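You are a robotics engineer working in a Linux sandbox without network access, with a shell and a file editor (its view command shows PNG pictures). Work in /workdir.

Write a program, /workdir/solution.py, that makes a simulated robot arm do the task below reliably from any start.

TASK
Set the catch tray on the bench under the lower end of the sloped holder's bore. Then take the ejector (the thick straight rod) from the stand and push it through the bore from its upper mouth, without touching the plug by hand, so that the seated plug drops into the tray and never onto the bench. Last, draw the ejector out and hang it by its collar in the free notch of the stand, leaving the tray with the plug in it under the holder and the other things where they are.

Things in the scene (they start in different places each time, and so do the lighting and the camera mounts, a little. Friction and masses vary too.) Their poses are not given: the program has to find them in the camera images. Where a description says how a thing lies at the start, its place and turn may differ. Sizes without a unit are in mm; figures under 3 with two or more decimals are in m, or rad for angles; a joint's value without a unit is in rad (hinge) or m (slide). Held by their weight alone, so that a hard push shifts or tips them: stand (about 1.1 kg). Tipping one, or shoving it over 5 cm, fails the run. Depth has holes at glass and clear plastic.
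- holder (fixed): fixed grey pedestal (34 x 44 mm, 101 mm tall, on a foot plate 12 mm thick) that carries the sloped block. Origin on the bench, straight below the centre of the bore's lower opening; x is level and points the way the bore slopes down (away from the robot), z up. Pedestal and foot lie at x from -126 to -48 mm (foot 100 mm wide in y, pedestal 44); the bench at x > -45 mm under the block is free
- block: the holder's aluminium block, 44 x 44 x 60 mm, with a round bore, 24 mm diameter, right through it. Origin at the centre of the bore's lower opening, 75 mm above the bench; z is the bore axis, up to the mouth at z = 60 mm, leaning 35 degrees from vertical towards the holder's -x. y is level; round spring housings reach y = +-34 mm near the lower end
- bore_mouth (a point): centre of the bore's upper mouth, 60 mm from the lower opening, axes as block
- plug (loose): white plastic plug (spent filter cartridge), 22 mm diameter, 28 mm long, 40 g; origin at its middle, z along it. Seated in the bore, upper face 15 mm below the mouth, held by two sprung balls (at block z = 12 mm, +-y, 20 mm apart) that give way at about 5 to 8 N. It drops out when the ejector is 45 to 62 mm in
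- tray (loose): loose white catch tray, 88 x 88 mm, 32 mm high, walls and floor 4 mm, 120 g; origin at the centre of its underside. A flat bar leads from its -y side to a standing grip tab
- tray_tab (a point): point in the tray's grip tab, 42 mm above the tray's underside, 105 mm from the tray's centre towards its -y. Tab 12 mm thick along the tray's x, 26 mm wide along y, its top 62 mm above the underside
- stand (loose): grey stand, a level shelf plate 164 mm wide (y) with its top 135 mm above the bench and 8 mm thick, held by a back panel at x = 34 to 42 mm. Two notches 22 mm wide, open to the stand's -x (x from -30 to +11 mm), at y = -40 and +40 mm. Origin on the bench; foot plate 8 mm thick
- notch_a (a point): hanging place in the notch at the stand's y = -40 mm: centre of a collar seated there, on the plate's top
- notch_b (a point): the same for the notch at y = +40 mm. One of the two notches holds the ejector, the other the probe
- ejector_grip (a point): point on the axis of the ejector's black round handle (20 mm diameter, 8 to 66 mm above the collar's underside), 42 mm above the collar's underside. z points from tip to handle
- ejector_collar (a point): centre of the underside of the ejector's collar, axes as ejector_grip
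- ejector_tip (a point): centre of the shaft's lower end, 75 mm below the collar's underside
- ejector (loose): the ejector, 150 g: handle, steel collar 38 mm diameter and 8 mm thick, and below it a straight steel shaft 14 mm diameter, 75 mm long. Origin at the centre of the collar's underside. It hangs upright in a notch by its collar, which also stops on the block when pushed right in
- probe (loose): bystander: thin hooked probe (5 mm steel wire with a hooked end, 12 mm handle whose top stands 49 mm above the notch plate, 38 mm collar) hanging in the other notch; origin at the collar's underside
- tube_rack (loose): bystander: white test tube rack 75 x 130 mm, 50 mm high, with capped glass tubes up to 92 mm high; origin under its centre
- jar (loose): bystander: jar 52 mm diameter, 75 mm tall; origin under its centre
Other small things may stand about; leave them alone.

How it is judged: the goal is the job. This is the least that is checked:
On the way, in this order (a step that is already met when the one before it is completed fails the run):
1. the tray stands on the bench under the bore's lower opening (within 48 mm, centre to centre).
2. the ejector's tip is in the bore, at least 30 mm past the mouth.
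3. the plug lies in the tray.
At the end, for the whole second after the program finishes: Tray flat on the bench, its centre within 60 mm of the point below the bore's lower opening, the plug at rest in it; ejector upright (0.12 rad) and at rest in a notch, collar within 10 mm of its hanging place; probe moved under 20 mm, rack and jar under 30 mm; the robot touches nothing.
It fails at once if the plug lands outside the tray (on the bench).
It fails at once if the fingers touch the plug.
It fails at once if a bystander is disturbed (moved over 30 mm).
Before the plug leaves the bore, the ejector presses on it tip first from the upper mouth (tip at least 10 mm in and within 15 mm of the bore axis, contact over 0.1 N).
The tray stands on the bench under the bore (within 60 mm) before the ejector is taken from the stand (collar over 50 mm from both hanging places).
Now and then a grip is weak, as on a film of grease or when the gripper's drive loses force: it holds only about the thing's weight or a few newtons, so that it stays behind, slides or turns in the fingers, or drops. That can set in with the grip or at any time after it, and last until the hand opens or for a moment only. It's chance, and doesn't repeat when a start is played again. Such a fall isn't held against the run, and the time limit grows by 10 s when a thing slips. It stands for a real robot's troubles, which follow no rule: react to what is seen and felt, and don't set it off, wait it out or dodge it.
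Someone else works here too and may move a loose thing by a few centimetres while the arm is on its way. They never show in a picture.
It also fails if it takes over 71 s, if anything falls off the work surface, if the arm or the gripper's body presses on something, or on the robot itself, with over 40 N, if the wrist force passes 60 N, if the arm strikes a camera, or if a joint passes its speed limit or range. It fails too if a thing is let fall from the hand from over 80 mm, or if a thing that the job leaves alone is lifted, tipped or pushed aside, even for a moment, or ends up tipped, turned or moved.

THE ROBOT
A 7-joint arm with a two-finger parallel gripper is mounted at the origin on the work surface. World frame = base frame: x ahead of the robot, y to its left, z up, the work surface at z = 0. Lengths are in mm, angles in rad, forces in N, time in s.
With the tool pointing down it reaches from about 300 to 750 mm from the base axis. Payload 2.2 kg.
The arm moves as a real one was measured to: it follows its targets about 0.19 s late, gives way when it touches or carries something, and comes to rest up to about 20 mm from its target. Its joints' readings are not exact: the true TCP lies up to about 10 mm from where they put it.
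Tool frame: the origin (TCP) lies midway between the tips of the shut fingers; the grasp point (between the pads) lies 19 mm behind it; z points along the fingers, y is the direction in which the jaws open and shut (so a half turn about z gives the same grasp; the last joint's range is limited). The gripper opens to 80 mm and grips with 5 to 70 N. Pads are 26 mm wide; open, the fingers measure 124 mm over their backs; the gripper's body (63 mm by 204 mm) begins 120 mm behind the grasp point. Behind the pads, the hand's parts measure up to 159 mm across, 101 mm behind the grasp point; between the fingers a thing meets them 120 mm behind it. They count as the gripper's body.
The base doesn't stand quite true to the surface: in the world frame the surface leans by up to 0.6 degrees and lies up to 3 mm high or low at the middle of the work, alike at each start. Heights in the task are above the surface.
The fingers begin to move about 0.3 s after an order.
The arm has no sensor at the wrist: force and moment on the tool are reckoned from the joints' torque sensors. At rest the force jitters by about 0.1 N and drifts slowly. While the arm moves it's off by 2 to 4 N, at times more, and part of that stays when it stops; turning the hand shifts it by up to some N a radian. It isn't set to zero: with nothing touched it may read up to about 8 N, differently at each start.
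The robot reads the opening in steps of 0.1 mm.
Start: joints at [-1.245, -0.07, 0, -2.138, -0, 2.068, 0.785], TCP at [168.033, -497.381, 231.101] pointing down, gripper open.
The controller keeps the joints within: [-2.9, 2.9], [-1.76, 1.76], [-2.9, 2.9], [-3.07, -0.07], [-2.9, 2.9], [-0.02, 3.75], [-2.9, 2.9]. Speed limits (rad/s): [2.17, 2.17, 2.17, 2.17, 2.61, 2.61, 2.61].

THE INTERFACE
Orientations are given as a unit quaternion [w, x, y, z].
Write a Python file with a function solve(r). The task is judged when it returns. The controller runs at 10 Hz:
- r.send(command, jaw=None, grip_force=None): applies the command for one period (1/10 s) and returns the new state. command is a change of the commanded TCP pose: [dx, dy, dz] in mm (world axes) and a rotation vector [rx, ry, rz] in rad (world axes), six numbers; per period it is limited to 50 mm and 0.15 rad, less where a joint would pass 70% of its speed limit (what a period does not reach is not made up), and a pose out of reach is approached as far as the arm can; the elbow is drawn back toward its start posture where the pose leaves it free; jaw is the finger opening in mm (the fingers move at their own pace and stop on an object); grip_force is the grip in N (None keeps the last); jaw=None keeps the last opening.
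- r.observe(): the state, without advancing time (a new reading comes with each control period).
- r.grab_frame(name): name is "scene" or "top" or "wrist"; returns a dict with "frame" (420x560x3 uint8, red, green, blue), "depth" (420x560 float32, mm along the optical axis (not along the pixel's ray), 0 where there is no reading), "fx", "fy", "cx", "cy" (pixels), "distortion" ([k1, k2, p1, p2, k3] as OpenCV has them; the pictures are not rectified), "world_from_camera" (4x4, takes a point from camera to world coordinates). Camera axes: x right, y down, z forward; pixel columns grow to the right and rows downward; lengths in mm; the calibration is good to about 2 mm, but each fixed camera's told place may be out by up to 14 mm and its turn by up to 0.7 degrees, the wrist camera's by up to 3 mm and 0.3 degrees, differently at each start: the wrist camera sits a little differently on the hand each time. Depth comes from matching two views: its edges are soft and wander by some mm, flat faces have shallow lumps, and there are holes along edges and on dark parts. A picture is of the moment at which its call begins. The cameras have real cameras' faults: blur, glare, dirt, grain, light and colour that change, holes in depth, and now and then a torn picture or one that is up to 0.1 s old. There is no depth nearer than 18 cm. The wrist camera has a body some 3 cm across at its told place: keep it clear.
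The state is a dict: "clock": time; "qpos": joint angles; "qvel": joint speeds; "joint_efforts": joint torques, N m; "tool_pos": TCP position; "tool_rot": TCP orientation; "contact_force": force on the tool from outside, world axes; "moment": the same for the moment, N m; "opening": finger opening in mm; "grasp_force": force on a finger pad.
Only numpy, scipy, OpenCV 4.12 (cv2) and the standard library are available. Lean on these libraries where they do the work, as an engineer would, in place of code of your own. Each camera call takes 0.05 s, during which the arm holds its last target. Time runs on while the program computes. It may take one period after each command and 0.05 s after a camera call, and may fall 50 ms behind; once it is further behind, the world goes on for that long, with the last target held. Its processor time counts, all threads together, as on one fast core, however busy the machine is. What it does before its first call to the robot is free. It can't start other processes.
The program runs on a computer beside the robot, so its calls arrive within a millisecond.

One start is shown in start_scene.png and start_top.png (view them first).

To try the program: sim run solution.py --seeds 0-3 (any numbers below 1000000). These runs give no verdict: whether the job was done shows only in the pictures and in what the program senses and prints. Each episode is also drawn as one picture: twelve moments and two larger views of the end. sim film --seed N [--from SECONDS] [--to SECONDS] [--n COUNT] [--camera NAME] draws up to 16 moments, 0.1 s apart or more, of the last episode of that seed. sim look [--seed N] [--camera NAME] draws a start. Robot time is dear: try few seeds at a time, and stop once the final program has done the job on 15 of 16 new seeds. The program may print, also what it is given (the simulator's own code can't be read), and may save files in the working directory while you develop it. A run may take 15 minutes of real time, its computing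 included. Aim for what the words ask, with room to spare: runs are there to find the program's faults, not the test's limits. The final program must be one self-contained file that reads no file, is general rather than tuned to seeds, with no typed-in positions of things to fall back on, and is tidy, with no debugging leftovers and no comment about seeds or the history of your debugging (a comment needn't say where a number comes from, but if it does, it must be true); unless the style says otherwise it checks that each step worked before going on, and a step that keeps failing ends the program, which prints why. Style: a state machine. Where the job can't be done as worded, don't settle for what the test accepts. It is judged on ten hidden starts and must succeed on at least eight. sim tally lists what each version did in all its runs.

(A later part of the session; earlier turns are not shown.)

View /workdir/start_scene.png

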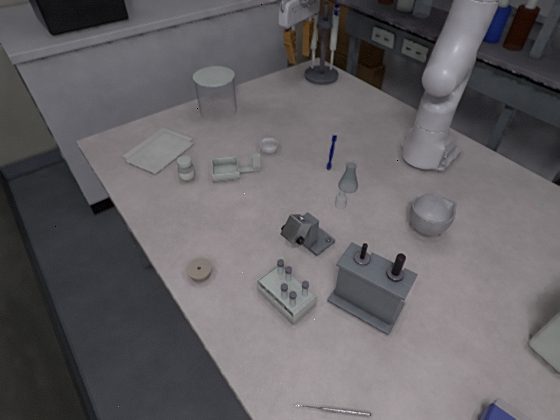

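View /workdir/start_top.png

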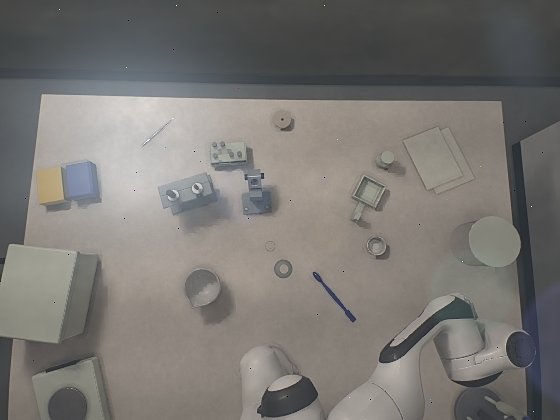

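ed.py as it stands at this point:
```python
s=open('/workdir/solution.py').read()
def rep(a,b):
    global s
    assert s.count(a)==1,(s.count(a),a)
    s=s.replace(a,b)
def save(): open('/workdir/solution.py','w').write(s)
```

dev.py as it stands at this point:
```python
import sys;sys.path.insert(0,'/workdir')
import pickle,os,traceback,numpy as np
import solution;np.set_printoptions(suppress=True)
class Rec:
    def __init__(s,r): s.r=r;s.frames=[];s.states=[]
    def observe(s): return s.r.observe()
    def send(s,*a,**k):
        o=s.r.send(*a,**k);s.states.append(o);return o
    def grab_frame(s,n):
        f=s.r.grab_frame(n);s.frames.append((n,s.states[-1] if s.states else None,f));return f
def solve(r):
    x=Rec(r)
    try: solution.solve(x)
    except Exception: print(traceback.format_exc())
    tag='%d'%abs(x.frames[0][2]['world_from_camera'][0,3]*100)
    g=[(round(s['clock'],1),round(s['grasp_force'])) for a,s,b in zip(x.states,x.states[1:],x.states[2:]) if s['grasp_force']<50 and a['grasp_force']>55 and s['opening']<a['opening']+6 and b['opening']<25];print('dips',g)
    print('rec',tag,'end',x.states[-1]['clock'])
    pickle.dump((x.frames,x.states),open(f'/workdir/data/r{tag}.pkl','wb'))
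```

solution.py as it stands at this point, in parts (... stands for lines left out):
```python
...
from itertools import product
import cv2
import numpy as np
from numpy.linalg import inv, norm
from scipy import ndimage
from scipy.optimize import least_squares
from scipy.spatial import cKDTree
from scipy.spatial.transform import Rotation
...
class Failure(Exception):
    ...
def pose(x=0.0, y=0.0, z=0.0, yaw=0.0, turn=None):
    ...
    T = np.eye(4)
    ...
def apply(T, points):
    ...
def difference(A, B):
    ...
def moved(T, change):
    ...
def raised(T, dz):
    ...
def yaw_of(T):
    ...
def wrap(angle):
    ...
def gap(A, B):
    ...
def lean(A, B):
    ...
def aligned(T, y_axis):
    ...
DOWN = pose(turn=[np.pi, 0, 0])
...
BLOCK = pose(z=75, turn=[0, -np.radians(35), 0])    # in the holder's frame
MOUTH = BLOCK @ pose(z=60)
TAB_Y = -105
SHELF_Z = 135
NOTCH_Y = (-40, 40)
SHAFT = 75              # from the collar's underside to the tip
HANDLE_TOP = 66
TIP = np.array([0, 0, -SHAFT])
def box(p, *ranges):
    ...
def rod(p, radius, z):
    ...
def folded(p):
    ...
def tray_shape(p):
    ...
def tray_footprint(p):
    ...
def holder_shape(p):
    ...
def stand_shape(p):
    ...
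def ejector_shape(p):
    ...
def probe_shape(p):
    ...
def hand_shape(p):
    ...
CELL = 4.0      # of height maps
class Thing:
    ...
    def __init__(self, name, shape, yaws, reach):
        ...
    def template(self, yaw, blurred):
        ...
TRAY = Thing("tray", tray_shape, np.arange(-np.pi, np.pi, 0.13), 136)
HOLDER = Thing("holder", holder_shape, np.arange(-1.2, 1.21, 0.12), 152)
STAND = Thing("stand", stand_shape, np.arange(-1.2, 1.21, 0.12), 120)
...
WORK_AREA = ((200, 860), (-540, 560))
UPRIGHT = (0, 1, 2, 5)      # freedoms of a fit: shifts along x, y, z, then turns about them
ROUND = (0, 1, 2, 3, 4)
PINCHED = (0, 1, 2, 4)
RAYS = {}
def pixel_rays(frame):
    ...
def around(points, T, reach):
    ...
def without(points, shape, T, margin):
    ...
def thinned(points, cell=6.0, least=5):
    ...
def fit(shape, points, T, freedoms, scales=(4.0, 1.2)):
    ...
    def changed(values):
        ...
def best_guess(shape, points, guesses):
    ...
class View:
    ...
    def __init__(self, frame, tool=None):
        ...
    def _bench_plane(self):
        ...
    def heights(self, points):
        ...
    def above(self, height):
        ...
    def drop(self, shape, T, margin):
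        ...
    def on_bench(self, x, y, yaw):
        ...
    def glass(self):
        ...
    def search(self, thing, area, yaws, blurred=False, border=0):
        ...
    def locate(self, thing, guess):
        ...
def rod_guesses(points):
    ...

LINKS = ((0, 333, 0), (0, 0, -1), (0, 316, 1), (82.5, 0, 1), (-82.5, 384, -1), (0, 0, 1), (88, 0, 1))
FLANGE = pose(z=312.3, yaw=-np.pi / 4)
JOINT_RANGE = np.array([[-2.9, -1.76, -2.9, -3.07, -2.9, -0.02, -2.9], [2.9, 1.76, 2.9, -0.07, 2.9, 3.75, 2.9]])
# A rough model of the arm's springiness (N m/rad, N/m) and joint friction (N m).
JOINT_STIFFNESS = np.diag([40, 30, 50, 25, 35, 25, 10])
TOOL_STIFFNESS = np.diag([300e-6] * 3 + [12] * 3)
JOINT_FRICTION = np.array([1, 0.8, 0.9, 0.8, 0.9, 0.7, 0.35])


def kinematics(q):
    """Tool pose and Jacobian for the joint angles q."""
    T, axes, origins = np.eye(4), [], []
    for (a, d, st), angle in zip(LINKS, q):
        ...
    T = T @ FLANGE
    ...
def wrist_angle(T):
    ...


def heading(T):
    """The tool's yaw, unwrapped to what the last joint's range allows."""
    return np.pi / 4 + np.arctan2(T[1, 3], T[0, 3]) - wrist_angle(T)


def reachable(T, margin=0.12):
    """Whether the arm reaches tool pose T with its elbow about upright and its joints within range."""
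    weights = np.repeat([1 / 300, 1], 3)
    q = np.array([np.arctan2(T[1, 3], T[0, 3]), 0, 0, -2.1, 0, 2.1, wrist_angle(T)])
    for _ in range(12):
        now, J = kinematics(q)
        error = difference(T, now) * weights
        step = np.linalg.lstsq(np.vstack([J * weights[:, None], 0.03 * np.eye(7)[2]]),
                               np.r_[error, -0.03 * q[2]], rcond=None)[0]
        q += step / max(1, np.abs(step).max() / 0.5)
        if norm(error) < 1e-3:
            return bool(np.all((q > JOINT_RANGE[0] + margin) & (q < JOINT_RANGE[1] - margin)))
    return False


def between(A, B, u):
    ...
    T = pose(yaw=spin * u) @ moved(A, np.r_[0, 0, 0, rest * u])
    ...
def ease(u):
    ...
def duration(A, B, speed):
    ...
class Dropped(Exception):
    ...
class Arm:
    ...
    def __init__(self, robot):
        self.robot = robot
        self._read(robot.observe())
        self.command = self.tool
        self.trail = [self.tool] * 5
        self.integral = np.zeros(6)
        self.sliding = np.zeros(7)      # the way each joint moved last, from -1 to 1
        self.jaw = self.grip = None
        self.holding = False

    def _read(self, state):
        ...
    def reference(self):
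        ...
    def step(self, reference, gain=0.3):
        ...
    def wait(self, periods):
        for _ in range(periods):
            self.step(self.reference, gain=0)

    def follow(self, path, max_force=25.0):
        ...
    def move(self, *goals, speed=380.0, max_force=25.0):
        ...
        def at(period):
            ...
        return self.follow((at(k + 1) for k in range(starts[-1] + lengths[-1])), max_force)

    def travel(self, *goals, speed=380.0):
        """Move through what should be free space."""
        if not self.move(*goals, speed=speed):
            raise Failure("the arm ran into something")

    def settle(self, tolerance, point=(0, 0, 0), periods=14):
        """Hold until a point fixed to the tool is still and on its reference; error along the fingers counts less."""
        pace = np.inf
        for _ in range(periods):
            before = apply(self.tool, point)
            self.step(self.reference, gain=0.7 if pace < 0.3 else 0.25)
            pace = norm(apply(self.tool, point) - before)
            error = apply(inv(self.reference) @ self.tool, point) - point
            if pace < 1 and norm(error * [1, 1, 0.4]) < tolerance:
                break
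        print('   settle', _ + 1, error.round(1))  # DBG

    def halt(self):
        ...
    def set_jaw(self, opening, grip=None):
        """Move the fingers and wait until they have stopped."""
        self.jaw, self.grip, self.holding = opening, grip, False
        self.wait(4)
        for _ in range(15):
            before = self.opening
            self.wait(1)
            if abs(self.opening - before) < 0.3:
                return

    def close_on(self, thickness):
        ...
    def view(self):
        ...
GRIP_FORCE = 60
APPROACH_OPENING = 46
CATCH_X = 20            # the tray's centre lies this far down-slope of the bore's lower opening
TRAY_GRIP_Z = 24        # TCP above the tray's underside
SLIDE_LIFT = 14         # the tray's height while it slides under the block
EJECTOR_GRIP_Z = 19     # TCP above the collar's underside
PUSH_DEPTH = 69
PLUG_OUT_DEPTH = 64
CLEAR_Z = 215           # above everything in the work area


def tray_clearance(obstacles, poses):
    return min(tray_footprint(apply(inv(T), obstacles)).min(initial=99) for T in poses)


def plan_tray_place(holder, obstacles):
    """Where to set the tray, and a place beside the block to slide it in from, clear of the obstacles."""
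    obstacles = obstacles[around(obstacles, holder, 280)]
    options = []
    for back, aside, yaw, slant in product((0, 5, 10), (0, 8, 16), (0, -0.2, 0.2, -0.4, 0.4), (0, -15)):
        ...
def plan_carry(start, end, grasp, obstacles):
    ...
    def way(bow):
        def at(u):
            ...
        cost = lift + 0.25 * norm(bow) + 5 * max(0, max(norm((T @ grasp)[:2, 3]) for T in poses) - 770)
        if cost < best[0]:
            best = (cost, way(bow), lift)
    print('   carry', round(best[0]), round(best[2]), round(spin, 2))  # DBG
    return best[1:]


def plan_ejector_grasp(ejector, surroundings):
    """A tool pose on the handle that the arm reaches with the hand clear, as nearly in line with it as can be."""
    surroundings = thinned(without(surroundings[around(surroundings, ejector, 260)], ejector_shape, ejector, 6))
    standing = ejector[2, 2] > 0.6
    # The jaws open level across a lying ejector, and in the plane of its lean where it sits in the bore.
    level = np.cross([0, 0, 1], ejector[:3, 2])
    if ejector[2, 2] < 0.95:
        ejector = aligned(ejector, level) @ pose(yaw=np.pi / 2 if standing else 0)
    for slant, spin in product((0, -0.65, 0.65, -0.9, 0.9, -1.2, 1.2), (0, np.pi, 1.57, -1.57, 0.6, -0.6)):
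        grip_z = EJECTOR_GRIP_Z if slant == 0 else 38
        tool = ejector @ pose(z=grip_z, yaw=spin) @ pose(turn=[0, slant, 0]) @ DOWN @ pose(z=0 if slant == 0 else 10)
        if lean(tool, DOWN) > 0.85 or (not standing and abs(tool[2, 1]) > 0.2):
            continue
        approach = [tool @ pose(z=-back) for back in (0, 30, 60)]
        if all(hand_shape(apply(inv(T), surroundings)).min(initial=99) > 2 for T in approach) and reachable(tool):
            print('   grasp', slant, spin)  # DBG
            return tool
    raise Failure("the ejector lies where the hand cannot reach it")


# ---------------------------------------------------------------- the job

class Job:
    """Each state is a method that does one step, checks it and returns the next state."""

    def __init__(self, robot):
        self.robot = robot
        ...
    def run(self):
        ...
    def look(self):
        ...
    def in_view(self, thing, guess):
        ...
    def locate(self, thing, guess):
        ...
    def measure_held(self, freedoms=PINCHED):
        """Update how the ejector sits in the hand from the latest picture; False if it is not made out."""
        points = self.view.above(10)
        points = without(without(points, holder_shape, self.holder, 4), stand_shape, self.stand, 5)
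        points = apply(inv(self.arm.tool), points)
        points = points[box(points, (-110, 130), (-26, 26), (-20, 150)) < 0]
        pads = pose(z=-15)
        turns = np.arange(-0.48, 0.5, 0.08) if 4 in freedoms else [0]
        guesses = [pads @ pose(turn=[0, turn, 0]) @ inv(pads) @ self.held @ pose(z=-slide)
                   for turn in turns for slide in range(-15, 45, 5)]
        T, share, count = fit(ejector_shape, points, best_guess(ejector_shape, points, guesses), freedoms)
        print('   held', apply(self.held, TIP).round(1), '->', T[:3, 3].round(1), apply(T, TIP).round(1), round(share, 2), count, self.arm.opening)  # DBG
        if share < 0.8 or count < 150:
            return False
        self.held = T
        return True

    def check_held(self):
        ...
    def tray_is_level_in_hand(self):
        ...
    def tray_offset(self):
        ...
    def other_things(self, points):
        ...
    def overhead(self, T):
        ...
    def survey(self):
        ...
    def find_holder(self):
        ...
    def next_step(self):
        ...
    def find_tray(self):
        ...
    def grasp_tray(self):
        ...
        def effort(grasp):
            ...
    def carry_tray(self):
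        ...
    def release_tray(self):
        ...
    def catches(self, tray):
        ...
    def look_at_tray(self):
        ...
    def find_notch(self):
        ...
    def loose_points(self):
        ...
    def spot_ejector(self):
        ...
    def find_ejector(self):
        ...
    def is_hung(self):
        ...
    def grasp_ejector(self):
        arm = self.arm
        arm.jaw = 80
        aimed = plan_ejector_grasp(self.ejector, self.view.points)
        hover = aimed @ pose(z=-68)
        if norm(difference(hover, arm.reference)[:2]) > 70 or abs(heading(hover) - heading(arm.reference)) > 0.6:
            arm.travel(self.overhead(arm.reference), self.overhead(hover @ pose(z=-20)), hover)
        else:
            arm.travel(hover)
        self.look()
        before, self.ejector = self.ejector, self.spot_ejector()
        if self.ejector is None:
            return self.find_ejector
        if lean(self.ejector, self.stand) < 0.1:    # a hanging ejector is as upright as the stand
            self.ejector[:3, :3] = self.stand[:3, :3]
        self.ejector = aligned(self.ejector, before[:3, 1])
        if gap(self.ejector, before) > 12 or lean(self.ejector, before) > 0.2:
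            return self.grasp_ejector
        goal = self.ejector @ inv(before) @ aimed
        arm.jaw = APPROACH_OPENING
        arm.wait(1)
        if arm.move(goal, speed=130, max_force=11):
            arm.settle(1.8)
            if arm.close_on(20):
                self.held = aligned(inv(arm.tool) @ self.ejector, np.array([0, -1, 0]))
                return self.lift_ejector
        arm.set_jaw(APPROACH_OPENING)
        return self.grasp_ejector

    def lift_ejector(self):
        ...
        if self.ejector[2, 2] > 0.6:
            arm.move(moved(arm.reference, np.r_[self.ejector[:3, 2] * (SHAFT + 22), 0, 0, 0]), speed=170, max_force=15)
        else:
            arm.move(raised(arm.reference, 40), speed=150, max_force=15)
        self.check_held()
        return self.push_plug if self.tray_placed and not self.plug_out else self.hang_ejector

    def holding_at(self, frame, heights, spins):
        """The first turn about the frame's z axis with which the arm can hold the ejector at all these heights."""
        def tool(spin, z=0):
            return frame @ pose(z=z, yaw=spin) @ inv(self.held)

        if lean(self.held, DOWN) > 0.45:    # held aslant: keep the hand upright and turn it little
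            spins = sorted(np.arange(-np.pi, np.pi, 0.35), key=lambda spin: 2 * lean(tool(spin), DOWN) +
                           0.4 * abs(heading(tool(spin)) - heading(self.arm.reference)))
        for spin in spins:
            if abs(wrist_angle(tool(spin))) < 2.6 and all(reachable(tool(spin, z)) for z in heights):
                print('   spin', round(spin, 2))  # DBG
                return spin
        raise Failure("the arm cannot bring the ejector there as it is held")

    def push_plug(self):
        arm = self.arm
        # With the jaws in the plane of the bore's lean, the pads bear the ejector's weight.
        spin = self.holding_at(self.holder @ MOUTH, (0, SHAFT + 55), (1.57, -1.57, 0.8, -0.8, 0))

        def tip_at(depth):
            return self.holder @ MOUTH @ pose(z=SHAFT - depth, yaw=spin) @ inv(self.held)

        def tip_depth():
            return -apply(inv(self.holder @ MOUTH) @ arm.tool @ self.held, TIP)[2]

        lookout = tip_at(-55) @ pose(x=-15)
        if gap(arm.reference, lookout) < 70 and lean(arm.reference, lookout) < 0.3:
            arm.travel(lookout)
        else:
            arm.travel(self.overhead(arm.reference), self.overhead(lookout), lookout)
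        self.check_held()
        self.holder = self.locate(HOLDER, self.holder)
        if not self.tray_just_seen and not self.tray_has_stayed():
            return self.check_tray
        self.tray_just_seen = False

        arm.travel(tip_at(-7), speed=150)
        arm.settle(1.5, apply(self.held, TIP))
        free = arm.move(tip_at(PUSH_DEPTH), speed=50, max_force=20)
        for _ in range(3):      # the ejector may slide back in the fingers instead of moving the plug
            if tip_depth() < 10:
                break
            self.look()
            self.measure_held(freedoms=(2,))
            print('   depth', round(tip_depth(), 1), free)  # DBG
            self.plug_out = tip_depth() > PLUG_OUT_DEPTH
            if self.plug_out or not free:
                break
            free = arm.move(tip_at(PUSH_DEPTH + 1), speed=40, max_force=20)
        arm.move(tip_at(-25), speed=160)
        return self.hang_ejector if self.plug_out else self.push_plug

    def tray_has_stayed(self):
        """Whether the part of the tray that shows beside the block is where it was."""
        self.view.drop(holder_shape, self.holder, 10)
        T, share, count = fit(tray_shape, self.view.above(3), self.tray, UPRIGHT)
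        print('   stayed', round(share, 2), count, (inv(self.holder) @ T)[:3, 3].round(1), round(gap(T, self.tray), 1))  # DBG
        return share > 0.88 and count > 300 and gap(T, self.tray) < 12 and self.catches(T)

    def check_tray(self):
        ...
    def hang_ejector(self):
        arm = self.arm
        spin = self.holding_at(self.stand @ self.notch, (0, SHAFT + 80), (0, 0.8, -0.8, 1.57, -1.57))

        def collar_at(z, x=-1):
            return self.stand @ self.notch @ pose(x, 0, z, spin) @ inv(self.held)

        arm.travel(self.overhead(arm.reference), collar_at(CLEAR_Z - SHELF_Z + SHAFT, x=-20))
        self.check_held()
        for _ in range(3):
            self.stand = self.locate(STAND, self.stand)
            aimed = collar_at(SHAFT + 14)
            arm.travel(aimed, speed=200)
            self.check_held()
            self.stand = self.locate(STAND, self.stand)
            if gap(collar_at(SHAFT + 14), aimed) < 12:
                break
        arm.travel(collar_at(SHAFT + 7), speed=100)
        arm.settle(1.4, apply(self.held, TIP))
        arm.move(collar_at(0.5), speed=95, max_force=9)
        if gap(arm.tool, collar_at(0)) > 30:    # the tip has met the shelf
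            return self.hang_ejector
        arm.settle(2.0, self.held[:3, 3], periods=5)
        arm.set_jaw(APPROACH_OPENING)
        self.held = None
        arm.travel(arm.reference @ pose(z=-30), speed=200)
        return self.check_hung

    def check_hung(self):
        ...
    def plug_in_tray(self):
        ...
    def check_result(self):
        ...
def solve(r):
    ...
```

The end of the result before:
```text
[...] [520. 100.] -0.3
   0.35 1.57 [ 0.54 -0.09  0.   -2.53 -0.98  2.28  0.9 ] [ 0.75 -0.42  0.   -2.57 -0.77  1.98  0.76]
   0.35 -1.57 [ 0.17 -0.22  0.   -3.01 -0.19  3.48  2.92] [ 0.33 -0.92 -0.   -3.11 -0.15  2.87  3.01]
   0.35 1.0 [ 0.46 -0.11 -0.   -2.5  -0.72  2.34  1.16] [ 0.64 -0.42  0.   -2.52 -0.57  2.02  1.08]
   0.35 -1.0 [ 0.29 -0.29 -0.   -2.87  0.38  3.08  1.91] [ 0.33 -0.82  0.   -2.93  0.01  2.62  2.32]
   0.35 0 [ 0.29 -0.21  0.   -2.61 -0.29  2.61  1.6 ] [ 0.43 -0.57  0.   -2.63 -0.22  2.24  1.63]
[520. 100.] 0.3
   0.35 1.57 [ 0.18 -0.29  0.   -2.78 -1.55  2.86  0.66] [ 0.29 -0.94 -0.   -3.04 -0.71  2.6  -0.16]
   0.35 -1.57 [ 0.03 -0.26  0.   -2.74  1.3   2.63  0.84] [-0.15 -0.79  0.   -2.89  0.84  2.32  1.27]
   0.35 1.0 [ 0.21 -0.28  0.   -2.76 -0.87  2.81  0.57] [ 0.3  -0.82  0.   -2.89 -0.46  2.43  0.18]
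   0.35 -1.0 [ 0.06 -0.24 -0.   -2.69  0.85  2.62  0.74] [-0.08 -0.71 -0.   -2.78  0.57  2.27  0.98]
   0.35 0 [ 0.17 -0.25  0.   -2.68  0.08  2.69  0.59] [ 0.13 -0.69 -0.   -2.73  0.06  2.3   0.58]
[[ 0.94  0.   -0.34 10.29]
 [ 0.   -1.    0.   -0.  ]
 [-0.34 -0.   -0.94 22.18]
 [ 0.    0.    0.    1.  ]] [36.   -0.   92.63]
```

```bash
cd /workdir; python3 - <<'E'
from ed import *
import ed
a=ed.s.index("def plan_ejector_grasp");b=ed.s.index("# ---------------------------------------------------------------- the job")
ed.s=ed.s[:a]+'''def plan_spin(frame, held, spins):
    """The first turn about the frame's z axis with which the arm can lower the held ejector along it; or None."""
    def tool(spin, z=0):
        return frame @ pose(z=z, yaw=spin) @ inv(held)

    if lean(held, DOWN) > 0.5:      # held well aslant: keep the hand upright and the last joint near mid-range
        spins = sorted(np.arange(-np.pi, np.pi, 0.35),
                       key=lambda spin: 2 * lean(tool(spin), DOWN) + 0.3 * abs(wrist_angle(tool(spin))))
    for spin in spins:
        if abs(wrist_angle(tool(spin))) < 2.6 and all(reachable(tool(spin, z)) for z in (0, SHAFT + 65)):
            return spin
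    return None


def plan_ejector_grasp(ejector, surroundings, uses):
    """A tool pose on the handle, as nearly in line with it as reach, free room and the later uses allow."""
    surroundings = thinned(without(surroundings[around(surroundings, ejector, 260)], ejector_shape, ejector, 6))
    standing = ejector[2, 2] > 0.6
    if ejector[2, 2] < 0.95:    # the jaws open level across a lying ejector, in the plane of its lean in the bore
        ejector = aligned(ejector, np.cross([0, 0, 1], ejector[:3, 2])) @ pose(yaw=np.pi / 2 if standing else 0)
    for slant in (0, 0.35, 0.65, 0.9, -0.65, -0.9, 1.2, -1.2):
        share = abs(np.sin(slant))
        grasp = pose(z=EJECTOR_GRIP_Z + 22 * share, turn=[0, slant, 0]) @ DOWN @ pose(z=10 * share)
        for spin in (0, 0.8, -0.8, 1.57, -1.57, np.pi):
            tool = ejector @ pose(yaw=spin) @ grasp
            if lean(tool, DOWN) > 0.9 or (not standing and abs(tool[2, 1]) > 0.2) or abs(wrist_angle(tool)) > 2.6:
                continue
            approach = [tool @ pose(z=-back) for back in (0, 35, 70)]
            if (all(hand_shape(apply(inv(T), surroundings)).min(initial=99) > 2 for T in approach)
                    and all(reachable(T) for T in approach[::2])):
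                if all(plan_spin(frame, inv(grasp), spins) is not None for frame, spins in uses):
                    print('   grasp', slant, spin)  # DBG
                    return tool
                break
    raise Failure("the ejector lies where the hand cannot get a useful grip on it")


'''+ed.s[b:]
a=ed.s.index("    def holding_at");b=ed.s.index("    def push_plug")
ed.s=ed.s[:a]+ed.s[b:]
rep("""        # With the jaws in the plane of the bore's lean, the pads bear the ejector's weight.
        spin = self.holding_at(self.holder @ MOUTH, (0, SHAFT + 55), (1.57, -1.57, 0.8, -0.8, 0))
""","""        spin = plan_spin(self.holder @ MOUTH, self.held, BORE_SPINS)
        print('   spin', spin)  # DBG
        if spin is None:    # it has turned in the fingers: hang it up and take it afresh
            return self.hang_ejector
""")
rep("""        spin = self.holding_at(self.stand @ self.notch, (0, SHAFT + 80), (0, 0.8, -0.8, 1.57, -1.57))
""","""        spin = plan_spin(self.stand @ self.notch, self.held, NOTCH_SPINS)
        print('   spin', spin)  # DBG
        if spin is None:
            raise Failure("the arm cannot bring the ejector to its notch as it is held")
""")
rep("""CLEAR_Z = 215           # above everything in the work area
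""","""CLEAR_Z = 215           # above everything in the work area
# Turns of the hand about the ejector, best first. With the jaws in the plane of the bore's lean
# the pads bear the ejector's weight; at the notch the camera sees most from behind the stand.
BORE_SPINS = (1.57, -1.57, 1.0, -1.0, 0)
NOTCH_SPINS = (0, 0.8, -0.8, 1.57, -1.57)
""")
rep("""        aimed = plan_ejector_grasp(self.ejector, self.view.points)
""","""        uses = [(self.stand @ self.notch, NOTCH_SPINS)] + [(self.holder @ MOUTH, BORE_SPINS)] * (not self.plug_out)
        aimed = plan_ejector_grasp(self.ejector, self.view.points, uses)
""")
rep("def reachable(T, margin=0.12)","def reachable(T, margin=0.14)")
rep("        pace = np.inf\n","        pace = np.inf\n        tr = []  # DBG\n")
rep("            if pace < 1 and","            tr.append(error.round(0).astype(int).tolist())  # DBG\n            if pace < 1 and")
rep("_ + 1, error.round(1))","_ + 1, str(tr).replace(' ', ''))")
save()
E
sim run dev.py --seeds 4-5 > o.txt; cat o.txt
```

```text
seed 4: ran (51.87 s, 1.42 s of it while the program computed)
  peaks (forces smoothed over 0.04 s; joint_speed as a share of its limit): {'wrist_N': 8.35, 'joint_speed': 0.65}
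  printed:
      0.0 s  survey
       [([426.0, -218.0], 1.67, 0.3), ([538.0, -58.0], -0.24, 0.06), ([422.0, 306.0], 0.0, 0.16)]
      0.0 s  find_holder
       locate holder 0.12 0.95 7296 [552.  -71.7  -1.2] -0.234
      3.1 s  grasp_tray
       locate tray 0.31 1.0 12614 [ 436.5 -238.9   -1.7] 1.732
       settle 14 [[-4,-3,-10],[-4,-5,0],[-4,-5,4],[-3,-3,4],[-1,-1,2],[2,1,0],[3,2,-1],[3,2,-1],[3,2,-1],[3,2,-1],[2,1,0],[0,0,1],[-1,0,2],[-2,0,2]]
       closed 9.894 60.0
      8.0 s  carry_tray
       place 0.0 99.0 [20.  0.] -0.0
       carry 47 47 -1.97
       floor 368 4.3
       floor 385 4.3
     13.3 s  release_tray
       locate tray 0.36 0.99 4928 [572.9 -77.   -1.4] -0.221
       tray in holder [21.6 -0.3 -0.6]
     16.4 s  find_notch
       locate stand 0.19 0.93 15287 [436.4 295.4  -4.8] 0.04
       tops [np.int64(0), np.int64(641)]
     19.3 s  grasp_ejector
       grasp 0.35 0
       locate stand 0.13 0.91 22792 [435.8 296.1  -7.5] 0.036
       spot [431.5 334.9 127.5] [-0.01 -0.    1.  ] 1.0 2098
       settle 14 [[-4,2,-4],[-4,3,-1],[-4,2,-1],[-3,2,-1],[-3,2,-1],[-3,3,-1],[-3,2,-1],[-3,2,-1],[-3,1,0],[-1,0,1],[0,0,1],[1,-1,1],[2,-1,1],[2,-1,1]]
       closed 16.728 60.0
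     24.1 s  lift_ejector
       held [32.   1.2 91.5] -> [ 6.6 -0.6 20.5] [31.7 -0.4 91.2] 0.99 2004 16.728
     25.3 s  push_plug
       spin 1.57
       held [31.7 -0.4 91.2] -> [ 6.5 -0.9 20.4] [31.6 -0.7 91.1] 0.99 1862 16.625999999999998
       locate holder 0.24 0.96 10846 [548.5 -64.3  -3.3] -0.224
       stayed 0.93 2933 [22.6  7.3 -0. ] 15.0
     28.4 s  check_tray
       locate tray 0.55 0.97 3200 [578.8 -75.   -1. ] -0.231
     30.9 s  push_plug
       spin 1.57
       held [31.6 -0.7 91.1] -> [ 6.5 -0.8 20.3] [31.5 -0.6 91. ] 0.99 1851 16.625999999999998
       locate holder 0.27 0.96 10741 [549.  -64.1  -2.6] -0.221
       settle 14 [[-7,0,-8],[-2,-3,0],[1,-4,4],[3,-3,4],[4,-1,4],[5,-1,3],[5,1,2],[4,2,1],[3,3,1],[3,4,0],[2,3,1],[2,2,1],[1,0,1],[1,0,1]]
       held [31.5 -0.6 91. ] -> [ 6.6 -0.8 20.5] [31.6 -0.6 91.3] 0.99 1569 16.625999999999998
       depth 70.1 True
     39.6 s  hang_ejector
       spin 0
       held [31.6 -0.6 91.3] -> [ 6.  -0.8 20.6] [30.4 -0.6 91.6] 0.99 1881 16.625999999999998
       locate stand 0.11 0.93 15657 [436.1 299.6  -7.1] 0.036
       held [30.4 -0.6 91.6] -> [ 5.9 -0.8 20.7] [30.3 -0.7 91.7] 0.99 1718 16.625999999999998
       locate stand 0.12 0.92 22206 [436.2 295.5  -7.2] 0.039
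       settle 7 [[2,3,-3],[2,3,-3],[2,2,-3],[2,1,-2],[2,0,0],[1,0,1],[1,1,1]]
       settle 2 [[-1,0,-2],[-1,0,-1]]
     47.3 s  check_hung
       locate stand 0.14 0.92 19774 [436.3 295.4  -7.3] 0.036
       spot [432.3 334.5 127.7] [-0.02  0.    1.  ] 1.0 1778
       hung [-0.2 -0.5 -0. ] 0.006
     48.3 s  check_result
       locate tray 0.5 0.97 4912 [576.3 -73.3  -1. ] -0.223
       plug 83
       tray in holder [28.6 -3.   1.5]
    done
    dips []
    rec 30691 end 50.4333
seed 5: ran (50.78 s, 1.33 s of it while the program computed)
  peaks (forces smoothed over 0.04 s; joint_speed as a share of its limit): {'wrist_N': 10.19, 'joint_speed': 0.58}
  printed:
      0.0 s  survey
       [([554.0, -286.0], -1.32, 0.29), ([550.0, -78.0], -0.12, 0.04), ([574.0, 322.0], 0.24, 0.22)]
      0.0 s  find_holder
       locate holder 0.13 0.96 6751 [558.5 -86.8  -0.5] -0.119
      3.3 s  grasp_tray
       locate tray 0.17 1.0 18289 [ 560.1 -290.4    1.5] -1.34
       settle 14 [[-1,-5,-9],[-3,-5,1],[-3,-4,5],[-2,-3,3],[0,0,1],[2,2,0],[3,2,-1],[3,2,-1],[3,2,-1],[2,2,-1],[2,1,0],[0,0,1],[-1,-1,2],[-1,-1,2]]
       closed 9.792 60.0
      8.4 s  carry_tray
       place 0.0 99.0 [20.  0.] 0.0
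       carry 49 49 1.22
       floor 12718 4.0
       floor 12679 4.0
     12.9 s  release_tray
       locate tray 0.43 0.99 5868 [580.  -91.   -0.8] -0.126
       tray in holder [21.9 -1.6 -0.7]
     16.2 s  find_notch
       locate stand 0.14 0.93 14436 [584.5 319.2  -3.7] 0.322
       tops [np.int64(454), np.int64(0)]
     19.4 s  grasp_ejector
       grasp 0.35 0.8
       locate stand 0.14 0.91 23991 [580.7 317.6  -4.9] 0.328
       spot [591.1 280.6 130.4] [-0.02  0.02  1.  ] 1.0 1963
       settle 14 [[1,3,-2],[-1,1,0],[-3,0,0],[-4,-1,-2],[-3,-1,-2],[-3,-2,-2],[-3,-2,-2],[-3,-2,-2],[-4,-2,-2],[-3,-1,0],[-2,-1,2],[-2,-1,3],[-1,-1,3],[0,-1,2]]
       closed 16.625999999999998 60.0
     25.0 s  lift_ejector
       held [33.6 -0.4 91.1] -> [ 8.  0. 20.] [33.2 -0.2 90.6] 0.99 1919 16.625999999999998
     26.2 s  push_plug
       spin -1.57
       held [33.2 -0.2 90.6] -> [ 8.   0.4 19.9] [33.4  0.1 90.5] 0.99 1934 16.625999999999998
       locate holder 0.24 0.97 11171 [558.  -90.9   1.7] -0.123
       stayed 0.98 3456 [20.5 -0.8  0.3] 4.9
       settle 14 [[-10,-1,-8],[-4,2,0],[1,4,4],[3,3,5],[4,2,4],[4,1,4],[4,-1,3],[3,-2,2],[3,-4,1],[2,-4,1],[2,-3,1],[2,-2,1],[1,0,1],[1,0,1]]
       held [33.4  0.1 90.5] -> [ 8.   0.4 20. ] [33.4  0.1 90.6] 0.99 1538 16.625999999999998
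       depth 70.8 True
     36.2 s  hang_ejector
       spin 0.8
       held [33.4  0.1 90.6] -> [ 8.   0.3 20. ] [33.5  0.  90.5] 0.99 1876 16.625999999999998
       locate stand 0.09 0.93 14186 [581.1 319.   -4.8] 0.32
       held [33.5  0.  90.5] -> [ 8.   0.2 20. ] [33.3 -0.  90.6] 0.99 1912 16.625999999999998
       locate stand 0.12 0.92 23524 [580.3 318.4  -4.6] 0.325
       settle 7 [[1,3,-4],[1,2,-5],[1,1,-4],[0,0,-3],[0,0,0],[0,0,1],[0,0,1]]
       settle 3 [[-1,-1,0],[0,0,0],[0,0,0]]
     45.5 s  check_hung
       locate stand 0.16 0.91 21536 [581.1 317.7  -4.5] 0.329
       spot [590.4 280.6 130.8] [-0.01  0.01  1.  ] 0.99 1782
       hung [-1.7  0.4 -0.1] 0.007
     46.5 s  check_result
       locate tray 0.36 0.97 4784 [586.8 -92.1   0.3] -0.142
       plug 138
       tray in holder [28.6  2.4 -1.9]
    done
    dips []
    rec 31869 end 49.35
seed 4 drawn, picture: /workdir/pics/film_28_4.png
seed 5 drawn, picture: /workdir/pics/film_28_5.png
2 run
```

```bash
cd /workdir; cat > id4.py <<'E'
import sys;sys.path.insert(0,'/workdir')
from solution import *
class A(Arm):
    pt=np.zeros(3);boost=np.zeros(7)
    def step(self, reference, gain=0.3):
        ki,kp,kr,kb,ff=self.g
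        J = kinematics(self.state["qpos"])[1];to_joints = np.linalg.pinv(J)
        self.sliding = np.clip(self.sliding + to_joints @ difference(reference, self.reference) / 0.008, -1, 1)
        self.trail = self.trail[1:] + [reference]
        error = sum(w * difference(T, self.tool) for w, T in zip((0.2, 0.6, 0.2), self.trail))
        sp=np.abs(to_joints @ difference(reference, self.trail[0])).max()
        error /= 1 + (sp / 0.15) ** 2
        arm=self.tool[:3,:3]@self.pt
        rot=error[3:]*kr
        pos=error[:3]+np.cross(error[3:]-rot,arm)
        error=np.r_[pos,rot]
        if kb and gain:
            stuck=np.abs(self.state['qvel'])<.004
            self.sliding=np.clip(self.sliding+kb*stuck*np.clip(to_joints@error/.003,-1,1),-1,1)
        friction = ff*J @ np.linalg.solve(JOINT_STIFFNESS + J.T @ TOOL_STIFFNESS @ J, self.sliding * JOINT_FRICTION)
        if gain: self.integral = self.integral + error * ki
        change = difference(moved(reference, self.integral + kp * error + friction), self.command)
        change /= max(1, norm(change[:3]) / 48, norm(change[3:]) / 0.145, np.abs(to_joints @ change).max() / 0.14)
        self.command = moved(self.command, change)
        self._read(self.robot.send(change))
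def run(r,G):
    a=A(r);a.g=G[0];held=pose(z=19)@DOWN
    S=pose(560,300,280,.1)@DOWN
    a.move(S,speed=480)
    def rec(n):
        o=[];R=0
        for _ in range(n):
            a.step(a.reference);e=apply(inv(a.reference)@a.tool,a.pt)-a.pt;o.append(np.hypot(*e[:2]))
        return np.round(o,1).tolist(),round(float(e[2]),1),round(float(norm(difference(a.tool,a.reference)[3:])),3)
    for a.g in G:
        print(a.g)
        B=pose(600,40,0,-.2)@MOUTH@pose(z=SHAFT+50,yaw=1.57)@inv(held)
        a.pt=np.array([0,0,94.]);a.move(raised(B,45),B@pose(-15,0,-48));a.halt();a.move(B,speed=150);print('  bore',*rec(12))
        o=[]
        for k in range(12):
            a.step(between(B,B@pose(z=38),ease((k+1)/24)*2));o.append(np.hypot(*apply(inv(B)@a.tool,a.pt)[:2]))
        print('  push',np.round(o,1).tolist())
        a.pt=np.zeros(3);a.move(raised(B,45),S@pose(-10,-40,-30));a.halt();a.move(S);a.halt();a.move(S@pose(2,1,68),speed=130);print('  grasp',*rec(12));a.move(S)
E
cat > ida.py <<'E'
import sys;sys.path.insert(0,'/workdir')
from id4 import run
def solve(r): run(r,[(.3,.5,.6,0,1),(.3,.5,.15,0,1),(.2,1.,.3,0,1),(.12,.4,.5,.5,1),(.15,.5,.3,.3,.8),(.1,.3,.5,.8,.8)])
E
sim run ida.py --seeds 1-1 | grep -v drawn
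```

```text
seed 1: stopped at 71.00 s: out of time (71.0 s)
  peaks (forces smoothed over 0.04 s; joint_speed as a share of its limit): {'wrist_N': 2.63, 'joint_speed': 0.61}
  printed:
    (0.3, 0.5, 0.6, 0, 1)
      bore [6.3, 3.9, 1.5, 1.7, 2.6, 2.8, 3.0, 3.6, 3.9, 3.2, 1.8, 0.2] 0.2 0.006
      push [0.7, 0.8, 0.5, 0.8, 1.8, 2.4, 2.6, 2.2, 2.1, 3.2, 4.6, 4.8]
      grasp [0.3, 1.0, 1.3, 1.4, 1.4, 1.5, 1.5, 1.5, 1.5, 1.5, 1.4, 1.4] 0.0 0.004
    (0.3, 0.5, 0.15, 0, 1)
      bore [7.0, 5.3, 2.5, 1.3, 2.7, 2.9, 3.1, 3.3, 3.5, 3.7, 3.2, 2.0] 0.7 0.013
      push [0.6, 0.5, 0.7, 0.8, 1.5, 2.0, 1.6, 0.7, 1.4, 3.4, 5.3, 6.0]
      grasp [0.2, 0.9, 0.9, 0.6, 0.3, 0.3, 0.5, 0.8, 1.1, 1.2, 1.0, 0.6] 0.3 0.009
    (0.2, 1.0, 0.3, 0, 1)
      bore [6.9, 4.4, 1.2, 1.8, 2.2, 3.5, 4.6, 4.0, 2.4, 2.2, 2.0, 0.5] 1.0 0.011
      push [2.3, 2.9, 1.8, 2.1, 3.3, 2.8, 0.9, 1.0, 2.1, 3.3, 4.8, 4.8]
      grasp [0.7, 1.8, 0.8, 1.6, 3.6, 3.6, 1.6, 1.3, 2.2, 1.0, 2.0, 3.6] 0.8 0.004
    (0.12, 0.4, 0.5, 0.5, 1)
      bore [6.8, 7.4, 6.0, 4.0, 2.7, 2.4, 2.0, 1.7, 1.9, 1.8, 0.9, 0.7] -1.3 0.002
      push [1.0, 0.7, 0.3, 1.2, 1.3, 1.3, 1.6, 1.6, 1.5, 1.2, 1.1, 1.4]
      grasp [1.6, 1.3, 0.5, 0.2, 0.7, 1.2, 1.6, 2.4, 3.3, 3.9, 4.0, 3.5] -3.4 0.01
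    (0.15, 0.5, 0.3, 0.3, 0.8)
      bore [8.0, 7.7, 5.6, 2.8, 1.3, 1.5, 1.7, 1.5, 0.9, 1.0, 1.5, 1.1] 0.0 0.009
      push [0.6, 0.9, 0.4, 0.8, 1.9, 2.2, 1.6, 0.8, 1.8, 3.1, 3.3, 2.7]
      grasp [1.1, 1.4, 1.2, 1.1, 1.1, 1.2, 1.1, 1.2, 1.7, 1.9, 1.8, 1.8] -0.5 0.008
    (0.1, 0.3, 0.5, 0.8, 0.8)
      bore [7.9, 8.3, 6.9, 4.9, 3.5, 3.0, 2.6, 2.0, 1.5, 1.6, 1.1, 0.3] -0.9 0.01
      push [0.7, 0.9, 0.4, 0.6, 1.2, 1.5, 1.5, 1.5, 1.4, 1.3, 1.5, 1.7]
      grasp [1.6, 1.2, 1.1, 1.3, 1.8, 2.5, 3.5, 4.0, 3.8, 3.6, 3.1, 1.8] -0.6 0.007
1 run
```

```bash
cd /workdir; python3 - <<'E'
from ed import *
import ed
a=ed.s.index("    def step(self, reference");b=ed.s.index("        change /= max(1, norm")
ed.s=ed.s[:a]+'''    def step(self, reference, integrate=True):
        J = kinematics(self.state["qpos"])[1]
        to_joints = np.linalg.pinv(J)
        self.sliding += to_joints @ difference(reference, self.reference) / 0.008
        self.trail = self.trail[1:] + [reference]
        # The arm runs late, so it is compared with older references, and less so the faster it moves.
        error = sum(w * difference(T, self.tool) for w, T in zip((0.2, 0.6, 0.2), self.trail))
        error /= 1 + (np.abs(to_joints @ difference(reference, self.trail[0])).max() / 0.15) ** 2
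        # A turn is corrected gently; a shift makes up for the rest of it at the working point.
        error = np.r_[error[:3] + np.cross(0.7 * error[3:], self.tool[:3, :3] @ self.point), 0.3 * error[3:]]
        if integrate:
            stuck = np.abs(self.state["qvel"]) < 0.004
            self.sliding += 0.3 * stuck * np.clip(to_joints @ error / 0.003, -1, 1)
            self.integral = self.integral + 0.15 * error
        self.sliding = np.clip(self.sliding, -1, 1)
        friction = J @ np.linalg.solve(JOINT_STIFFNESS + J.T @ TOOL_STIFFNESS @ J, self.sliding * JOINT_FRICTION)
        change = difference(moved(reference, self.integral + 0.5 * error + friction), self.command)
'''+ed.s[b:]
rep("np.array([1, 0.8, 0.9, 0.8, 0.9, 0.7, 0.35])","np.array([0.8, 0.64, 0.72, 0.64, 0.72, 0.56, 0.28])")
rep("# the way each joint moved last, from -1 to 1\n","# the way each joint is to slide, from -1 to 1\n        self.point = np.zeros(3)        # the working point in the tool frame\n")
rep("self.step(self.reference, gain=0)","self.step(self.reference, integrate=False)")
a=ed.s.index("    def settle(");b=ed.s.index("    def halt(")
ed.s=ed.s[:a]+'''    def settle(self, tolerance, periods=14):
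        """Hold until the working point is still and on its reference; error along the fingers counts less."""
        for _ in range(periods):
            before = apply(self.tool, self.point)
            self.step(self.reference)
            error = apply(inv(self.reference) @ self.tool, self.point) - self.point
            if norm(apply(self.tool, self.point) - before) < 1 and norm(error * [1, 1, 0.4]) < tolerance:
                break
        print('   settle', _ + 1, error.round(1))  # DBG

'''+ed.s[b:]
rep("arm.settle(1.5, apply(self.held, TIP))","arm.settle(1.8)")
rep("arm.settle(1.4, apply(self.held, TIP))","arm.settle(1.6)")
rep("arm.settle(2.0, self.held[:3, 3], periods=5)","arm.settle(2.0, periods=5)")
rep("            arm.settle(1.8)\n            if arm.close_on(20)","            arm.settle(2.0)\n            if arm.close_on(20)")
rep("        self.held = T\n        return True","        self.held, self.arm.point = T, apply(T, TIP)\n        return True")
rep("        self.jaw, self.grip, self.holding = opening, grip, False\n","        self.jaw, self.grip, self.holding, self.point = opening, grip, False, np.zeros(3)\n")
rep("gap(T, self.tray) < 12 and self.catches(T)","gap(T, self.tray) < 20 and self.catches(T)")
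save()
E
cat >> dev.py <<'E'
def inject(r,state,delay,periods,width):
    """open the fingers a little, `delay` s after `state` begins"""
    x=Rec(r);t=[None];n=[periods];orig=getattr(solution.Job,state)
    def wrapped(self):
        if t[0] is None:t[0]=self.arm.state['clock']+delay
        return orig(self)
    wrapped.__name__=state;setattr(solution.Job,state,wrapped)
    send=r.send
    class P:
        observe=staticmethod(r.observe);grab_frame=staticmethod(r.grab_frame);clock=0
        def send(s,c,jaw=None,grip_force=None):
            if t[0] is not None and s.clock>=t[0] and n[0]>0:
                n[0]-=1;jaw=width
                if n[0]==0:print('INJECTED',s.clock)
            o=send(c,jaw=jaw,grip_force=grip_force);s.clock=o['clock'];return o
    solve(P())
E
mk(){ printf "import sys;sys.path.insert(0,'/workdir')\nimport dev\ndef solve(r): dev.inject(r,'$2',$3,$4,$5)\n" > $1.py; }
mk ja push_plug 1.3 4 23; mk jb push_plug 5.6 8 24; mk jc carry_tray 1.5 4 16
sim run ja.py --seeds 3-3 > a.txt; sim run jb.py --seeds 2-2 > b.txt;  sim run jc.py --seeds 7-7 > c.txt; cat a.txt b.txt c.txt | grep -v "locate stand"
```

```text
seed 3: ran (61.09 s, 1.49 s of it while the program computed)
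  peaks (forces smoothed over 0.04 s; joint_speed as a share of its limit): {'wrist_N': 37.94, 'joint_speed': 0.64}; upsets: ['tray was moved 25 mm at 1.7 s']
  printed:
      0.0 s  survey
       [([426.0, -210.0], 1.02, 0.27), ([602.0, 38.0], 0.12, 0.06), ([562.0, 378.0], 0.24, 0.2)]
      0.0 s  find_holder
       locate holder 0.12 0.95 6554 [606.5  38.4   1.6] 0.061
      3.5 s  grasp_tray
       locate tray 0.34 1.0 14608 [ 410.4 -192.1    0.8] 1.093
       settle 7 [-1.6 -0.8 -1.6]
       closed 9.792 60.0
      9.2 s  carry_tray
       place 0.0 56.1 [20. -0.] 0.0
       carry 38 38 -1.03
       floor 12408 4.1
       floor 12422 4.0
     13.2 s  release_tray
       locate tray 0.39 0.98 5456 [627.1  38.6   1.6] 0.063
       tray in holder [20.6 -1.1 -0.3]
     16.3 s  find_notch
       tops [np.int64(523), np.int64(0)]
     19.3 s  grasp_ejector
       grasp 0 0
       spot [575.1 343.8 134.3] [-0.02  0.    1.  ] 1.0 1823
       settle 6 [-1.9 -0.   1.1]
       closed 16.830000000000002 60.0
     22.9 s  lift_ejector
       held [ 0.2 -0.6 94.4] -> [-0.5 -0.8 19.5] [-0.1 -1.  94.5] 0.98 1058 16.830000000000002
     24.1 s  push_plug
       spin 1.57
    INJECTED 25.7167
     26.4 s  find_ejector
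       spot [576.4 344.8 134.5] [-0.02  0.01  1.  ] 0.0 0
       spot [570.1  51.6 122.7] [-0.53 -0.29  0.8 ] 0.75 73
       spot lying [415.5 -38.1  20.5] [-0.75 -0.64  0.17] 0.98 1490
     28.3 s  grasp_ejector
       grasp 0.65 3.141592653589793
       spot [576.4 344.8 134.5] [-0.02  0.01  1.  ] 0.0 0
       spot [535.9   9.1 168.2] [-0.52 -0.47  0.71] 1.0 34
       spot lying [409.7 -41.3  15.6] [-0.76 -0.63  0.17] 0.99 3081
       collision [-3.5 -0.5 11.5]
     32.3 s  grasp_ejector
       grasp 0.65 3.141592653589793
       spot [576.4 344.8 134.5] [-0.02  0.01  1.  ] 0.0 0
       spot [533.   35.9 177.2] [-0.58 -0.03  0.81] 0.0 15
       spot lying [431.  -58.9  16. ] [-0.52 -0.83  0.18] 0.98 2777
     33.2 s  grasp_ejector
       grasp 0.65 3.141592653589793
       spot [576.4 344.8 134.5] [-0.02  0.01  1.  ] 0.0 0
       spot [556.5  27.1 122.5] [-0.81 -0.08  0.58] 0.99 96
       spot lying [430.9 -60.2  14.8] [-0.52 -0.83  0.18] 0.98 3112
       settle 14 [-2.4 -0.7 -0.9]
       closed 16.422 60.0
     37.8 s  lift_ejector
       held [66.9 -0.  79.5] -> [21.9 -0.7 20.1] [67.4 -0.8 79.7] 0.99 3215 16.422
     38.8 s  push_plug
       spin 0.008407346410207683
       held [67.4 -0.8 79.7] -> [22.  -0.7 20. ] [67.8 -0.8 79.4] 0.99 3047 16.422
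       locate holder 0.1 0.95 8064 [608.8  44.5   3.4] 0.061
       stayed 0.95 3930 [21.1  1.2 -0.4] 8.9
       settle 13 [0.3 1.8 0.7]
       held [67.8 -0.8 79.4] -> [22.2 -0.7 20.3] [68.  -0.8 79.7] 0.99 2171 16.422
       depth 69.0 True
     47.3 s  hang_ejector
       spin 1.7584073464102081
       held [68.  -0.8 79.7] -> [21.5 -0.7 20.6] [66.3 -0.8 80.8] 0.99 3078 16.422
       held [66.3 -0.8 80.8] -> [21.4 -0.7 20.6] [66.2 -0.8 80.8] 0.99 3146 16.422
       settle 4 [-0.1  0.4  0.6]
       settle 3 [-1.  -0.5 -0. ]
     55.6 s  check_hung
       spot [572.4 344.4 135.4] [0.   0.01 1.  ] 1.0 1842
       hung [-1.7 -1.3 -0.1] 0.003
     56.6 s  check_result
       locate tray 0.39 0.97 4564 [632.3  36.4   3. ] 0.078
       plug 457
       tray in holder [23.  -9.4 -0.7]
    done
    dips [(25.8, 0)]
    rec 33407 end 59.65
seed 3 drawn, picture: /workdir/pics/film_30_3.png
1 run
seed 2: ran (46.4 s, 1.4 s of it while the program computed)
  peaks (forces smoothed over 0.04 s; joint_speed as a share of its limit): {'wrist_N': 3.83, 'joint_speed': 0.58}; upsets: ['tray was moved 19 mm at 4.9 s']
  printed:
      0.0 s  survey
       [([558.0, -290.0], 2.19, 0.39), ([606.0, 58.0], -0.24, 0.07), ([558.0, 266.0], 0.12, 0.2)]
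      0.0 s  find_holder
       locate holder 0.11 0.94 6251 [603.8  47.3  -0.5] -0.225
      3.5 s  grasp_tray
       locate tray 0.25 1.0 10694 [ 565.1 -317.5    2.5] 2.283
       settle 7 [ 0.3  2.3 -0.1]
       closed 9.792 60.0
      8.1 s  carry_tray
       place 0.0 44.0 [20. -0.] 0.0
       carry 38 38 -2.51
       floor 350 4.3
       floor 367 4.4
     13.8 s  release_tray
       locate tray 0.37 0.99 5105 [625.3  40.9  -0.2] -0.236
       tray in holder [22.4 -1.5 -0.2]
     16.9 s  find_notch
       tops [np.int64(0), np.int64(514)]
     19.9 s  grasp_ejector
       grasp 0 0
       spot [544.4 295.5 132.3] [-0.02  0.01  1.  ] 1.0 1904
       settle 9 [ 0.6  1.7 -0.4]
       closed 16.932 60.0
     23.7 s  lift_ejector
       held [-0.6 -1.7 94.2] -> [-0.7 -0.1 19. ] [-1.5 -0.4 94. ] 0.98 1095 16.932
     24.9 s  push_plug
       spin 1.57
       held [-1.5 -0.4 94. ] -> [-0.7 -0.1 19.1] [-1.  -0.4 94.1] 0.98 1113 16.932
       locate holder 0.26 0.96 8708 [603.4  52.4   1.3] -0.226
       stayed 0.95 839 [21.5 -3.2  0.4] 4.6
       settle 14 [-0.3 -0.6  0.7]
    INJECTED 31.225
       held [-1.  -0.4 94.1] -> [-0.7 -0.1  9.3] [-0.9 -0.4 84.3] 0.98 543 17.034
       depth 60.6 True
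       held [-0.9 -0.4 84.3] -> [-0.7 -0.1  9.2] [-0.9 -0.4 84.2] 0.99 561 17.034
       depth 71.2 True
     34.7 s  hang_ejector
       spin 0
       held [-0.9 -0.4 84.2] -> [-2.   0.2  9.2] [-2.8 -0.1 84.2] 1.0 579 17.034
       held [-2.8 -0.1 84.2] -> [-1.6 -0.2  9.3] [-2.5 -0.5 84.3] 1.0 580 17.034
       settle 8 [ 1.   0.8 -0.5]
       settle 3 [-0.7  1.  -0.6]
     42.3 s  check_hung
       spot [545.7 293.7 132.6] [-0.01  0.    1.  ] 0.99 1533
       hung [-1.2 -0.9 -0. ] 0.01
     43.3 s  check_result
       locate tray 0.52 0.95 4214 [632.   48.1   1.5] -0.226
       plug 4
       locate tray 0.4 0.98 4825 [626.1  40.3   0.6] -0.224
       plug 28
    the plug was pushed out but is not in sight; the block hides part of the tray
       tray in holder [24.9 -6.7 -1.1]
    done
    dips [(30.9, 0)]
    rec 32091 end 44.9583
seed 2 drawn, picture: /workdir/pics/film_31_2.png
1 run
seed 7: ran (62.28 s, 1.63 s of it while the program computed)
  peaks (forces smoothed over 0.04 s; joint_speed as a share of its limit): {'wrist_N': 3.84, 'joint_speed': 0.56}
  printed:
      0.0 s  survey
       [([426.0, -350.0], 2.06, 0.32), ([606.0, 130.0], -0.12, 0.05), ([486.0, 374.0], 0.24, 0.22)]
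      0.0 s  find_holder
       locate holder 0.13 0.96 6804 [608.9 125.6   1.2] -0.148
      3.9 s  grasp_tray
       locate tray 0.29 0.99 11926 [ 422.5 -358.5    4.3] 2.102
       settle 10 [ 1.2  2.1 -0.4]
       closed 9.792 60.0
      9.3 s  carry_tray
       place 0.0 56.4 [20. -0.] 0.0
       carry 36 36 -2.25
       floor 172 3.9
    INJECTED 11.1167
     11.7 s  release_tray
     13.7 s  grasp_tray
       locate tray 0.71 0.86 7546 [ 460.6 -255.3    1.7] 1.349
     17.9 s  find_tray
       locate tray 0.3 0.98 4849 [ 463.4 -294.6    4.9] 1.783
     21.6 s  grasp_tray
       locate tray 0.16 0.99 11286 [ 458.1 -297.6    3.6] 1.783
       settle 11 [ 1.7  0.9 -0. ]
       closed 9.792 60.0
     26.3 s  carry_tray
       place 0.0 56.4 [20. -0.] 0.0
       carry 36 36 -1.93
       floor 154 3.8
       floor 144 3.8
     31.5 s  release_tray
       locate tray 0.36 0.98 5004 [632.3 121.7   1.9] -0.15
       tray in holder [23.7 -0.4  0.3]
     34.6 s  find_notch
       tops [np.int64(545), np.int64(0)]
     37.6 s  grasp_ejector
       grasp 0 0
       spot [500.4 329.6 133.7] [-0.02  0.01  1.  ] 1.0 1864
       settle 7 [0.2 1.9 0.8]
       closed 16.830000000000002 60.0
     41.2 s  lift_ejector
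       held [-1.4 -1.4 94.3] -> [-1.8 -1.2 19.5] [-1.5 -1.4 94.5] 0.98 996 16.830000000000002
     42.4 s  push_plug
       spin 1.57
       held [-1.5 -1.4 94.5] -> [-1.8 -1.3 19.4] [-1.9 -1.6 94.4] 0.98 953 16.830000000000002
       locate holder 0.26 0.96 8549 [605.4 130.7   1.7] -0.138
       stayed 0.97 1069 [22.7  0.4  0.4] 7.6
       settle 12 [0.1 1.3 1. ]
       held [-1.9 -1.6 94.4] -> [-1.8 -1.3 19.3] [-1.9 -1.6 94.3] 0.99 1026 16.830000000000002
       depth 70.0 True
     50.8 s  hang_ejector
       spin 0
       held [-1.9 -1.6 94.3] -> [-1.6 -1.1 19.6] [-1.2 -1.3 94.6] 0.98 973 16.830000000000002
       held [-1.2 -1.3 94.6] -> [-1.7 -1.1 19.4] [-1.7 -1.3 94.4] 0.98 980 16.830000000000002
       settle 5 [0.7 0.4 0.6]
       settle 3 [-0.8  0.7 -0.6]
     58.1 s  check_hung
       spot [501.1 330.6 134. ] [-0.01  0.    1.  ] 1.0 1375
       hung [-0.9 -1.5 -0.2] 0.003
     59.1 s  check_result
       locate tray 0.76 0.65 1930 [715.  191.6   2.2] -0.489
       locate tray 0.38 0.98 4990 [634.9 124.8   2.4] -0.135
       plug 87
       tray in holder [30.1 -1.7  0.4]
    done
    dips [(11.2, 0)]
    rec 29987 end 60.8417
seed 7 drawn, picture: /workdir/pics/film_32_7.png
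1 run
```

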